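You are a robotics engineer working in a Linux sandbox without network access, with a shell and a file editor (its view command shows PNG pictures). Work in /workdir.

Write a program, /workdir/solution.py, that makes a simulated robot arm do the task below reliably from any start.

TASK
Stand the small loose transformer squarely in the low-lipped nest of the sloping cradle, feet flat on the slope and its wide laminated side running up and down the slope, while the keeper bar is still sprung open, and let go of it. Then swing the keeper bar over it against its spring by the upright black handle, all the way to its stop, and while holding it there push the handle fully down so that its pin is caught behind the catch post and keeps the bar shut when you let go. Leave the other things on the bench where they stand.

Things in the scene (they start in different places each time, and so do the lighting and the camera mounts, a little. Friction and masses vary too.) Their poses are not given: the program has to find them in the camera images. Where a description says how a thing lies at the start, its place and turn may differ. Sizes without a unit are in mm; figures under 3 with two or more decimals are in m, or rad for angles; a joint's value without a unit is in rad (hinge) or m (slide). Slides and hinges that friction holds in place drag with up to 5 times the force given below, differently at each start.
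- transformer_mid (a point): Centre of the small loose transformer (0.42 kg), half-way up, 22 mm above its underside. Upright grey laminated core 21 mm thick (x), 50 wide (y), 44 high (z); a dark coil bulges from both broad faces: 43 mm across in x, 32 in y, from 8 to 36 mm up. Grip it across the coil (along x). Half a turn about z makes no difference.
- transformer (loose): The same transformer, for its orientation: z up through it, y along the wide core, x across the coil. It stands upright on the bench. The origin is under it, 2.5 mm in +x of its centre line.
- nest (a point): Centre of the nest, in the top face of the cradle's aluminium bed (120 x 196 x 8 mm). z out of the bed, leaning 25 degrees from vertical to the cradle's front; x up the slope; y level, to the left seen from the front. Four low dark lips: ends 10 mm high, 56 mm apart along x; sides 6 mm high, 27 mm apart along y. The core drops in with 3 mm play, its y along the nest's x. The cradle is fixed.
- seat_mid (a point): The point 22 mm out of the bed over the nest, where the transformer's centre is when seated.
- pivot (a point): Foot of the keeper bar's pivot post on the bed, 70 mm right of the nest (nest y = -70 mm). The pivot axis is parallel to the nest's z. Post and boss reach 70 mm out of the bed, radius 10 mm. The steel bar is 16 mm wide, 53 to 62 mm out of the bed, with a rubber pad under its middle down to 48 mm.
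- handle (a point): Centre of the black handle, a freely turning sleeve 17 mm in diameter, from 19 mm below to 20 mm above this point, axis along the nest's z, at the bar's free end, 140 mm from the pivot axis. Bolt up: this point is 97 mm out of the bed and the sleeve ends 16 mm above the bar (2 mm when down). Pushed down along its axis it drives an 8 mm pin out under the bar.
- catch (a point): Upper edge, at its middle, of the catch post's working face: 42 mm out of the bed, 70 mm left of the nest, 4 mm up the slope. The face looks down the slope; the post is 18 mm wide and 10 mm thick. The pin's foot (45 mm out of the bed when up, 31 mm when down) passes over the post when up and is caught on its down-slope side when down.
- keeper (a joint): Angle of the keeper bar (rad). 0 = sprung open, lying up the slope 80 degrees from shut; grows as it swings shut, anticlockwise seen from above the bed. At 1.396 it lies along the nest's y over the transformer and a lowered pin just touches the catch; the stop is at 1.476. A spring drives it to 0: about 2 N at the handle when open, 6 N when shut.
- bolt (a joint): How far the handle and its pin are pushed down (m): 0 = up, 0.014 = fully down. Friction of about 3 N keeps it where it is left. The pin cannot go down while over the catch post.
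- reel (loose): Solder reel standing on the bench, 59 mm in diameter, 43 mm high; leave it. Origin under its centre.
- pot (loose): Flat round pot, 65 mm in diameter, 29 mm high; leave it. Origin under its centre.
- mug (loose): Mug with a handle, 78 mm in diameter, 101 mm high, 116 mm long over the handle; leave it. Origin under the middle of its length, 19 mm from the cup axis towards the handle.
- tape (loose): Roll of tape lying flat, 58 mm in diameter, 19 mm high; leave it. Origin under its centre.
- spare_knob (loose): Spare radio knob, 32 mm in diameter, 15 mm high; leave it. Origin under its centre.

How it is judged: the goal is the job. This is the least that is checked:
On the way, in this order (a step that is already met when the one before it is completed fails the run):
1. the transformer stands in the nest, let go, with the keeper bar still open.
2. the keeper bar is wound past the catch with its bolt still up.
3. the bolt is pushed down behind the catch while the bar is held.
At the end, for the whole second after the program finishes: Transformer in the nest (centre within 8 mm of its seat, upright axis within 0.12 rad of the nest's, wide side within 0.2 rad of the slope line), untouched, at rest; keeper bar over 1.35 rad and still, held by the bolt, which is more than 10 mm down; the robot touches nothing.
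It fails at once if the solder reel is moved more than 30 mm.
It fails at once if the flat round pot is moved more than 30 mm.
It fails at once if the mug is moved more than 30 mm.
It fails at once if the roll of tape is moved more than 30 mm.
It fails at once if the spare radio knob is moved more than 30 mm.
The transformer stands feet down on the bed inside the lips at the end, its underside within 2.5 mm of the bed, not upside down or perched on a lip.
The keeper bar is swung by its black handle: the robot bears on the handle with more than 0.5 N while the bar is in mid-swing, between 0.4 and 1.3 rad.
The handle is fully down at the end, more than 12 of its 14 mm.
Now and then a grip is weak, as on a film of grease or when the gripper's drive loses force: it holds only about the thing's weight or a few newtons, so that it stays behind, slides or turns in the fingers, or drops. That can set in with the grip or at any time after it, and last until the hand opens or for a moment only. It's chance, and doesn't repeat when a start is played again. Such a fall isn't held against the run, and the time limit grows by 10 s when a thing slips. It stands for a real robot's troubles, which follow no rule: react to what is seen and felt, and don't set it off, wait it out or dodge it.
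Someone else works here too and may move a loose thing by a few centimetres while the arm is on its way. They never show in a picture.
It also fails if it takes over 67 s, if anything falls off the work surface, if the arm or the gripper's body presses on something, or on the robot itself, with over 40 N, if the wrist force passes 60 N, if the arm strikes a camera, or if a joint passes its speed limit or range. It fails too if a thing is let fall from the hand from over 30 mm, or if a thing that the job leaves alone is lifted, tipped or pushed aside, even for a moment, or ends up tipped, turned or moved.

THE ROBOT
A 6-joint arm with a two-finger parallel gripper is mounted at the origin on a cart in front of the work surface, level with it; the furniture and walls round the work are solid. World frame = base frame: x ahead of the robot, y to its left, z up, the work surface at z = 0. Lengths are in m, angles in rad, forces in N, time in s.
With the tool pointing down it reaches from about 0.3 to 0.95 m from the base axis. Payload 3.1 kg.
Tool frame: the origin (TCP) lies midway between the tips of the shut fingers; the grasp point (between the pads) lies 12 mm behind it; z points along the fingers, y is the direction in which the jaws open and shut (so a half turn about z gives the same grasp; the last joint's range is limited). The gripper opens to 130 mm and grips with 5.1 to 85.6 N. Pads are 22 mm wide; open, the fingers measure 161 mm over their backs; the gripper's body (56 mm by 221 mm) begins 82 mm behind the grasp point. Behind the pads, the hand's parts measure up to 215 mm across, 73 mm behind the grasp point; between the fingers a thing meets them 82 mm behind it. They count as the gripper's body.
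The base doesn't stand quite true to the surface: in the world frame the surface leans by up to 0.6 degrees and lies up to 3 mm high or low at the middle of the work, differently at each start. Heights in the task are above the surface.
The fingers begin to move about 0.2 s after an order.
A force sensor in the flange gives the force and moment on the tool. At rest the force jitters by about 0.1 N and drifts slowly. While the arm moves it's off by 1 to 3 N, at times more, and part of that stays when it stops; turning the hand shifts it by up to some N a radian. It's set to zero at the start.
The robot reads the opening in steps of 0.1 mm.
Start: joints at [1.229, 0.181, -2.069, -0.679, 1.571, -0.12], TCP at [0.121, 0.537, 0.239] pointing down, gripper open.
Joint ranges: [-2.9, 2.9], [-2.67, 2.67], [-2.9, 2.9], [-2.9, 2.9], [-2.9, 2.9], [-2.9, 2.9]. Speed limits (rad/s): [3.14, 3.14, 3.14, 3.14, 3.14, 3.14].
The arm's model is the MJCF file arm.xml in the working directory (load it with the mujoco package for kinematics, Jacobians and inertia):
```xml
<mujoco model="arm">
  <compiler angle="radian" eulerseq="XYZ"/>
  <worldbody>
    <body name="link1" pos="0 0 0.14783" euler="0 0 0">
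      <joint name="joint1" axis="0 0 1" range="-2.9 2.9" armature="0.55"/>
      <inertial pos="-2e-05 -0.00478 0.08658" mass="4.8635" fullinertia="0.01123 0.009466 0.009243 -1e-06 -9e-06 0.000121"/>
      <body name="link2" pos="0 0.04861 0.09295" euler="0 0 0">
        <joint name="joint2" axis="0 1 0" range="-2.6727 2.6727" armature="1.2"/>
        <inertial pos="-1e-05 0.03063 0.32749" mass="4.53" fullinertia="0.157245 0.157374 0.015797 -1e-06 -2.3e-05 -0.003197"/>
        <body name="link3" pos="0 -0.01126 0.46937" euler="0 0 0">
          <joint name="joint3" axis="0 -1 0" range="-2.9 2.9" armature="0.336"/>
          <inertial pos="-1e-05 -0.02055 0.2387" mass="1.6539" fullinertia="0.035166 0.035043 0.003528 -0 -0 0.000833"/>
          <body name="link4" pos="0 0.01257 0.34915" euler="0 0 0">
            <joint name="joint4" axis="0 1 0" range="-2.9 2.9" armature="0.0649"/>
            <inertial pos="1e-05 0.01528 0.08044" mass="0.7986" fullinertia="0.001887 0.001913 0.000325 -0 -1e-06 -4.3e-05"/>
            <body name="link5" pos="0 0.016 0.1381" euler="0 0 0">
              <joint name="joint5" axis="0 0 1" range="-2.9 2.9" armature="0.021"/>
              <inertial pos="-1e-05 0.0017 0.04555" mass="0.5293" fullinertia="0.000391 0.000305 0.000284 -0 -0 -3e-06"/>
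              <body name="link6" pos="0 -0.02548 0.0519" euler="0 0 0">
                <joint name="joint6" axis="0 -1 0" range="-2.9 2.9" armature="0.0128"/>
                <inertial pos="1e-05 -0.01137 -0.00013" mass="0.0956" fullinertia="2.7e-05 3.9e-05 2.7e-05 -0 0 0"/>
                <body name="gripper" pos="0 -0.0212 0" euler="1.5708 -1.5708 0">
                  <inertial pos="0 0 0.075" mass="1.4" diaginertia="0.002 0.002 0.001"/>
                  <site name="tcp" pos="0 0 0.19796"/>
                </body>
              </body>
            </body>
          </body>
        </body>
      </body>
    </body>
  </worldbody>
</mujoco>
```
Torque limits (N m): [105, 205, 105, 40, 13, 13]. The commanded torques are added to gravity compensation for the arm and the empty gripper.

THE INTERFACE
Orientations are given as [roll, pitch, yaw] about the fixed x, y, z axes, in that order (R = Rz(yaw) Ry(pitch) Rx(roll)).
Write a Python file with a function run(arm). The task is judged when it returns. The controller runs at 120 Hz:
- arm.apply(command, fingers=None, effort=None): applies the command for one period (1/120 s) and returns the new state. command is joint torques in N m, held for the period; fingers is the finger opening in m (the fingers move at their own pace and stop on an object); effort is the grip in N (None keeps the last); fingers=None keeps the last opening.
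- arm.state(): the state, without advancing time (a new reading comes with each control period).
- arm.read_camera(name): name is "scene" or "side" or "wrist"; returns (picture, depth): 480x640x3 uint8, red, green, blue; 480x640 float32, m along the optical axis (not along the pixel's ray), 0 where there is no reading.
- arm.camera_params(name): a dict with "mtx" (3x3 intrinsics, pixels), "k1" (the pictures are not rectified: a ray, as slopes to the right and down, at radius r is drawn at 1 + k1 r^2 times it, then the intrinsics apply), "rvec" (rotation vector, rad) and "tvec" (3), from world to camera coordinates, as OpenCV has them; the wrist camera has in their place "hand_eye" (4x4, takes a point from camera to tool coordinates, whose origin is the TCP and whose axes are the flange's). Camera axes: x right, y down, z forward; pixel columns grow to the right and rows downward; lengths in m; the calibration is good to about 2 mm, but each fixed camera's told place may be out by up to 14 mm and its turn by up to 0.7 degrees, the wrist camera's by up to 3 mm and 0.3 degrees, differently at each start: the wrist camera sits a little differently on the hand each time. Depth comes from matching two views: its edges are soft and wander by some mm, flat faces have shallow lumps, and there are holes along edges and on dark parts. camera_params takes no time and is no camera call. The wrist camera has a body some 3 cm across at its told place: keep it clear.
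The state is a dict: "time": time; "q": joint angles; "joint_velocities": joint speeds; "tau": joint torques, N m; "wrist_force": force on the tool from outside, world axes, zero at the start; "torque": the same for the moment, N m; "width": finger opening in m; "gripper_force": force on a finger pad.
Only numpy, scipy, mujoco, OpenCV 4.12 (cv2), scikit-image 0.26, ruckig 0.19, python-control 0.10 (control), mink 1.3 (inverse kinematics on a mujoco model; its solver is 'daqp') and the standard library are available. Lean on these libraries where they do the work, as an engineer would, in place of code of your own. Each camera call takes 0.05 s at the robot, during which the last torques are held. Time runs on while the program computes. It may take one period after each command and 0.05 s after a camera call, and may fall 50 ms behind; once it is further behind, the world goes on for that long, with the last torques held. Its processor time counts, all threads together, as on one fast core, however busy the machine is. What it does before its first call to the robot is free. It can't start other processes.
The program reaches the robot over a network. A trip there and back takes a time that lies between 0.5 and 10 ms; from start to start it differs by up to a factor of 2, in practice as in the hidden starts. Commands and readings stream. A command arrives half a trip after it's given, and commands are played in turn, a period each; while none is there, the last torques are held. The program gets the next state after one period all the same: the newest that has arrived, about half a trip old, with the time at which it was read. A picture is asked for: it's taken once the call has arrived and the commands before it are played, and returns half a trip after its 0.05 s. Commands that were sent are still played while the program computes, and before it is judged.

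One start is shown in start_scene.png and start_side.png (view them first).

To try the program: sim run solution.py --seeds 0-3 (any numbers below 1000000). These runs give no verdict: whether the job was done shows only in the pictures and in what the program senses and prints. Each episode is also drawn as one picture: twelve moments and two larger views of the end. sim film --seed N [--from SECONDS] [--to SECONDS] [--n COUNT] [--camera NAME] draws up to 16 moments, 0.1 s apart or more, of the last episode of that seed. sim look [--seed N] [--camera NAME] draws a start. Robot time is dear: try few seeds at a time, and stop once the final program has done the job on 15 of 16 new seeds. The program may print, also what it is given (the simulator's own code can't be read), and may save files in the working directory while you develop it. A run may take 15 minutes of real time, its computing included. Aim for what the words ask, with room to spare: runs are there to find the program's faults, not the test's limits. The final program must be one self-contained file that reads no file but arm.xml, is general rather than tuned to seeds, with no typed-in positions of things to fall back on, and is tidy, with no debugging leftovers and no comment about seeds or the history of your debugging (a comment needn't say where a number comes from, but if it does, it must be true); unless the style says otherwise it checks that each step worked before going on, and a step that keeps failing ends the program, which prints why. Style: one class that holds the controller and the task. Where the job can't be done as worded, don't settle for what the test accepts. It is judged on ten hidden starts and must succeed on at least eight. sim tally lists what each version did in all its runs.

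View /workdir/start_scene.png

View /workdir/start_side.png

```bash
cd /workdir; ls -la; cat arm.xml; sim --help; nproc; python -V
```

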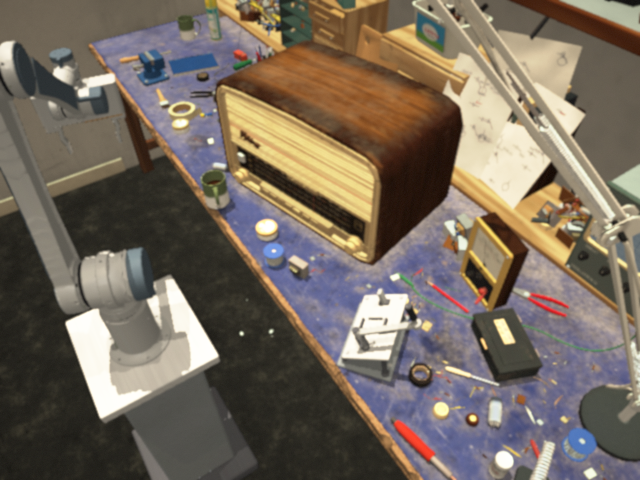

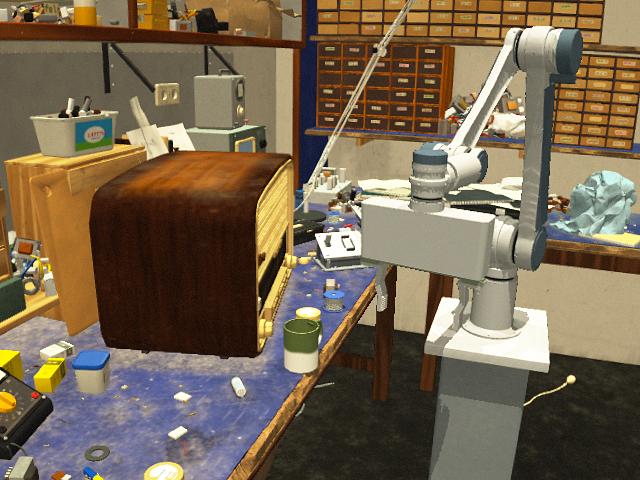

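```text
total 1032
drwxr-xr-x  3 agent agent   4096 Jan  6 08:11 .
drwxr-xr-x 23 root  root    4096 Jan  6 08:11 ..
-rw-r--r--  1 agent agent   2080 Jan  1  1970 arm.xml
drwxr-xr-x  2 agent agent   4096 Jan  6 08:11 pics
-rw-r--r--  1 agent agent 462600 Jan  1  1970 start_scene.png
-rw-r--r--  1 agent agent 574327 Jan  1  1970 start_side.png
<mujoco model="arm">
  <compiler angle="radian" eulerseq="XYZ"/>
  <worldbody>
    <body name="link1" pos="0 0 0.14783" euler="0 0 0">
      <joint name="joint1" axis="0 0 1" range="-2.9 2.9" armature="0.55"/>
      <inertial pos="-2e-05 -0.00478 0.08658" mass="4.8635" fullinertia="0.01123 0.009466 0.009243 -1e-06 -9e-06 0.000121"/>
      <body name="link2" pos="0 0.04861 0.09295" euler="0 0 0">
        <joint name="joint2" axis="0 1 0" range="-2.6727 2.6727" armature="1.2"/>
        <inertial pos="-1e-05 0.03063 0.32749" mass="4.53" fullinertia="0.157245 0.157374 0.015797 -1e-06 -2.3e-05 -0.003197"/>
        <body name="link3" pos="0 -0.01126 0.46937" euler="0 0 0">
          <joint name="joint3" axis="0 -1 0" range="-2.9 2.9" armature="0.336"/>
          <inertial pos="-1e-05 -0.02055 0.2387" mass="1.6539" fullinertia="0.035166 0.035043 0.003528 -0 -0 0.000833"/>
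          <body name="link4" pos="0 0.01257 0.34915" euler="0 0 0">
            <joint name="joint4" axis="0 1 0" range="-2.9 2.9" armature="0.0649"/>
            <inertial pos="1e-05 0.01528 0.08044" mass="0.7986" fullinertia="0.001887 0.001913 0.000325 -0 -1e-06 -4.3e-05"/>
            <body name="link5" pos="0 0.016 0.1381" euler="0 0 0">
              <joint name="joint5" axis="0 0 1" range="-2.9 2.9" armature="0.021"/>
              <inertial pos="-1e-05 0.0017 0.04555" mass="0.5293" fullinertia="0.000391 0.000305 0.000284 -0 -0 -3e-06"/>
              <body name="link6" pos="0 -0.02548 0.0519" euler="0 0 0">
                <joint name="joint6" axis="0 -1 0" range="-2.9 2.9" armature="0.0128"/>
                <inertial pos="1e-05 -0.01137 -0.00013" mass="0.0956" fullinertia="2.7e-05 3.9e-05 2.7e-05 -0 0 0"/>
                <body name="gripper" pos="0 -0.0212 0" euler="1.5708 -1.5708 0">
                  <inertial pos="0 0 0.075" mass="1.4" diaginertia="0.002 0.002 0.001"/>
                  <site name="tcp" pos="0 0 0.19796"/>
                </body>
              </body>
            </body>
          </body>
        </body>
      </body>
    </body>
  </worldbody>
</mujoco>usage: sim [-h] {run,look,film,tally} ...

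positional arguments:
  {run,look,film,tally}

options:
  -h, --help            show this help message and exit
4
Python 3.13.15
```

```bash
cd /workdir; for c in run look film tally; do sim $c --help; done; ls pics; sim tally; for s in 1 2 3; do sim look --seed $s; done; sim look --seed 1 --camera wrist; ls pics
```

```text
usage: sim run [-h] [--seeds SEEDS] [--film] program

positional arguments:
  program

options:
  -h, --help     show this help message and exit
  --seeds SEEDS
  --film
usage: sim look [-h] [--seed SEED] [--camera CAMERA]

options:
  -h, --help       show this help message and exit
  --seed SEED
  --camera CAMERA
usage: sim film [-h] [--seed SEED] [--from START] [--to STOP] [--n N]
                [--camera CAMERA]

options:
  -h, --help       show this help message and exit
  --seed SEED
  --from START
  --to STOP
  --n N
  --camera CAMERA
usage: sim tally [-h] [program]

positional arguments:
  program

options:
  -h, --help  show this help message and exit
no runs yet
picture: /workdir/pics/look_1.png
picture: /workdir/pics/look_2.png
picture: /workdir/pics/look_3.png
picture: /workdir/pics/look_4.png
look_1.png
look_2.png
look_3.png
look_4.png
```

View /workdir/pics/look_1.png

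View /workdir/pics/look_2.png

View /workdir/pics/look_3.png

View /workdir/pics/look_4.png

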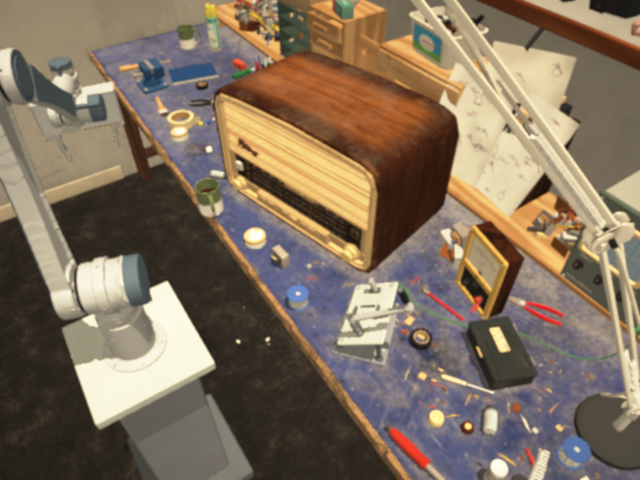

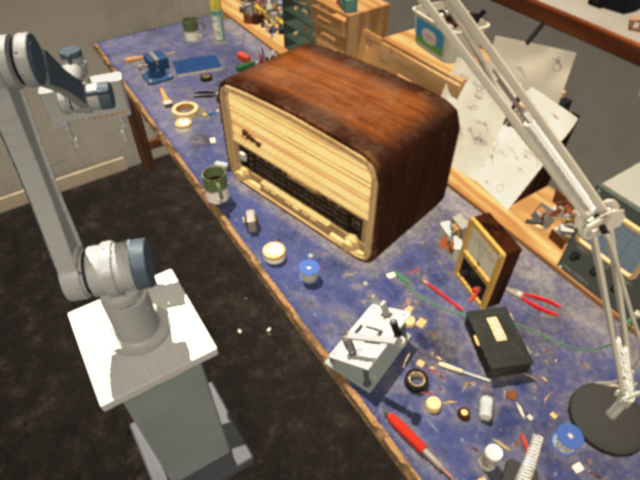

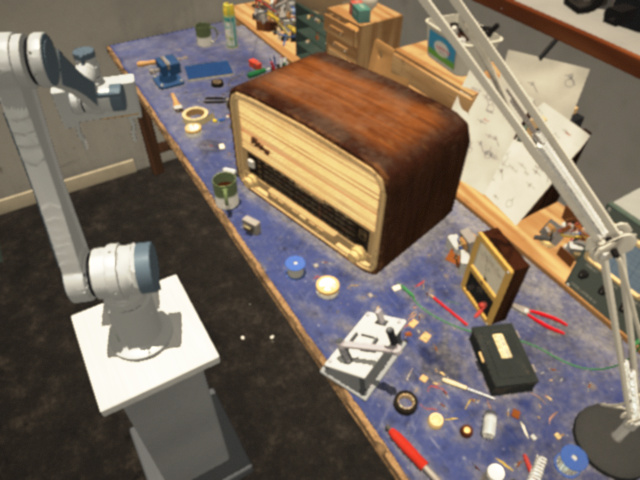

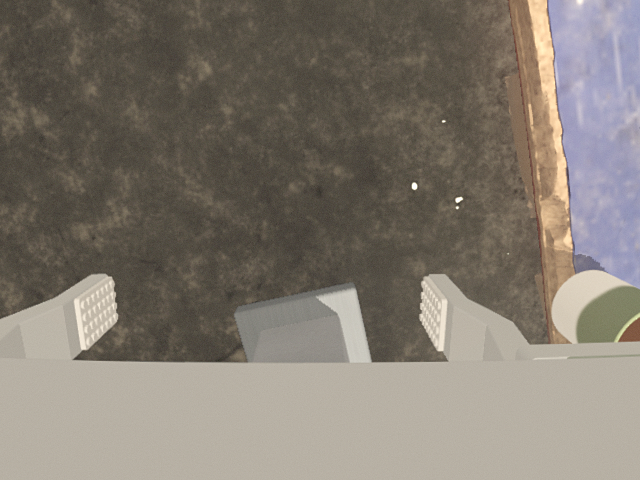

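```bash
cd /workdir; mkdir -p dev data; cat > dev/cap.py <<'E'
import numpy as np, pickle, time, os
def run(arm):
    out={'state':arm.state()}
    for n in ('scene','side','wrist'):
        out[n]=(arm.read_camera(n),arm.camera_params(n))
        print(n,arm.camera_params(n),arm.state()['time'])
    print(arm.state())
    k=len([f for f in os.listdir('data') if f.startswith('cap')])
    pickle.dump(out,open(f'data/cap{k}_{time.time_ns()}.pkl','wb'))
E
sim run dev/cap.py --seeds 0-2; ls data pics
```

```text
seed 0: ran (1.45 s)
  peaks (forces smoothed over 0.04 s; joint_speed as a share of its limit): {'wrist_N': 1.79, 'joint_speed': 0.01}
  printed:
    scene {'mtx': array([[502.63851585,   0.        , 321.80863358],
           [  0.        , 502.63851585, 238.32868561],
           [  0.        ,   0.        ,   1.        ]]), 'k1': -0.05093782760953985, 'rvec': array([ 2.25435083, -0.70396034,  0.25072818]), 'tvec': array([-0.45687001,  0.26371599,  1.30602698])} 0.05
    side {'mtx': array([[591.06533543,   0.        , 319.77348451],
           [  0.        , 591.06533543, 241.71172494],
           [  0.        ,   0.        ,   1.        ]]), 'k1': -0.13102250342216265, 'rvec': array([ 0.38320207, -2.34612295,  1.72324456]), 'tvec': array([0.45469654, 0.19382354, 1.52417877])} 0.1
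    wrist {'mtx': array([[442.91817292,   0.        , 316.38861257],
           [  0.        , 442.91817292, 237.02928862],
           [  0.        ,   0.        ,   1.        ]]), 'k1': -0.0816168059501224, 'hand_eye': array([[-5.81646106e-04, -9.73979705e-01, -2.26634499e-01,
             6.59516726e-02],
           [ 9.99999752e-01, -6.56472712e-04,  2.54794113e-04,
             1.81176155e-02],
           [-3.96943659e-04, -2.26634294e-01,  9.73979845e-01,
            -1.77852837e-01],
           [ 0.00000000e+00,  0.00000000e+00,  0.00000000e+00,
             1.00000000e+00]])} 0.15
    {'time': 0.15, 'q': array([ 1.22931861,  0.18485934, -2.07350109, -0.67689058,  1.57160102,
           -0.1200837 ]), 'joint_velocities': array([ 0.00145368,  0.00027661,  0.00259601, -0.00226247, -0.00087017,
            0.00117946]), 'tau': array([-7.35938247e-04, -2.14188995e+01,  1.47909747e+01, -4.37033768e+00,
           -1.83645534e-03, -1.97900316e-02]), 'wrist_force': array([0.02640671, 0.39753043, 0.80153112]), 'torque': array([ 0.02901539, -0.0159384 , -0.00388574]), 'gripper_force': 0.0, 'width': 0.13038}
seed 1: ran (1.45 s)
  peaks (forces smoothed over 0.04 s; joint_speed as a share of its limit): {'wrist_N': 1.76, 'joint_speed': 0.01}
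  printed:
    scene {'mtx': array([[502.63851585,   0.        , 321.80863358],
           [  0.        , 502.63851585, 238.32868561],
           [  0.        ,   0.        ,   1.        ]]), 'k1': -0.05093782760953985, 'rvec': array([ 2.26643448, -0.68308647,  0.27199676]), 'tvec': array([-0.4836873 ,  0.2773315 ,  1.27593611])} 0.05
    side {'mtx': array([[591.06533543,   0.        , 319.77348451],
           [  0.        , 591.06533543, 241.71172494],
           [  0.        ,   0.        ,   1.        ]]), 'k1': -0.13102250342216265, 'rvec': array([ 0.38054691, -2.36938241,  1.73087316]), 'tvec': array([0.44640841, 0.20168078, 1.53992823])} 0.1
    wrist {'mtx': array([[442.91817292,   0.        , 316.38861257],
           [  0.        , 442.91817292, 237.02928862],
           [  0.        ,   0.        ,   1.        ]]), 'k1': -0.0816168059501224, 'hand_eye': array([[-5.81646106e-04, -9.73979705e-01, -2.26634499e-01,
             6.59516415e-02],
           [ 9.99999752e-01, -6.56472712e-04,  2.54794113e-04,
             1.81173529e-02],
           [-3.96943659e-04, -2.26634294e-01,  9.73979845e-01,
            -1.77855582e-01],
           [ 0.00000000e+00,  0.00000000e+00,  0.00000000e+00,
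             1.00000000e+00]])} 0.15
    {'time': 0.15, 'q': array([ 1.23039235,  0.1848562 , -2.07350145, -0.67689457,  1.57338412,
           -0.12006975]), 'joint_velocities': array([ 0.00020309,  0.00176057, -0.00133838, -0.0020814 , -0.00024146,
            0.00022925]), 'tau': array([-1.94309291e-01, -2.12283439e+01,  1.48751963e+01, -4.35887663e+00,
           -2.07109017e-03,  1.89291329e-03]), 'wrist_force': array([-0.04165254,  0.56173481,  0.95231458]), 'torque': array([0.02481962, 0.00288636, 0.00402639]), 'gripper_force': 0.0, 'width': 0.13038}
seed 2: ran (1.45 s)
  peaks (forces smoothed over 0.04 s; joint_speed as a share of its limit): {'wrist_N': 1.8, 'joint_speed': 0.01}
  printed:
    scene {'mtx': array([[502.63851585,   0.        , 321.80863358],
           [  0.        , 502.63851585, 238.32868561],
           [  0.        ,   0.        ,   1.        ]]), 'k1': -0.05093782760953985, 'rvec': array([ 2.26595557, -0.66902029,  0.27761057]), 'tvec': array([-0.46611906,  0.24650006,  1.29906153])} 0.05
    side {'mtx': array([[591.06533543,   0.        , 319.77348451],
           [  0.        , 591.06533543, 241.71172494],
           [  0.        ,   0.        ,   1.        ]]), 'k1': -0.13102250342216265, 'rvec': array([ 0.36634266, -2.34175066,  1.70163636]), 'tvec': array([0.49641592, 0.19283451, 1.52180489])} 0.1
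    wrist {'mtx': array([[442.91817292,   0.        , 316.38861257],
           [  0.        , 442.91817292, 237.02928862],
           [  0.        ,   0.        ,   1.        ]]), 'k1': -0.0816168059501224, 'hand_eye': array([[-5.81646106e-04, -9.73979705e-01, -2.26634499e-01,
             6.59477620e-02],
           [ 9.99999752e-01, -6.56472712e-04,  2.54794113e-04,
             1.81202913e-02],
           [-3.96943659e-04, -2.26634294e-01,  9.73979845e-01,
            -1.77860194e-01],
           [ 0.00000000e+00,  0.00000000e+00,  0.00000000e+00,
             1.00000000e+00]])} 0.15
    {'time': 0.15, 'q': array([ 1.22872331,  0.18486115, -2.0735037 , -0.67689223,  1.5714827 ,
           -0.12008724]), 'joint_velocities': array([ 1.44883259e-03,  8.75983200e-04,  1.10117281e-03,  8.81869542e-05,
           -6.06868849e-04, -5.78045432e-04]), 'tau': array([ 2.00273886e-02, -2.14888715e+01,  1.47753388e+01, -4.36228513e+00,
           -2.03954473e-02,  2.32861946e-03]), 'wrist_force': array([-0.3892916 ,  0.02776947,  0.65137239]), 'torque': array([0.01885435, 0.01087638, 0.0017484 ]), 'gripper_force': 0.0, 'width': 0.13038}
3 run
data:
cap0_1799223133286973814.pkl
cap1_1799223133290118717.pkl
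cap2_1799223133899638603.pkl

pics:
look_1.png
look_2.png
look_3.png
look_4.png
```

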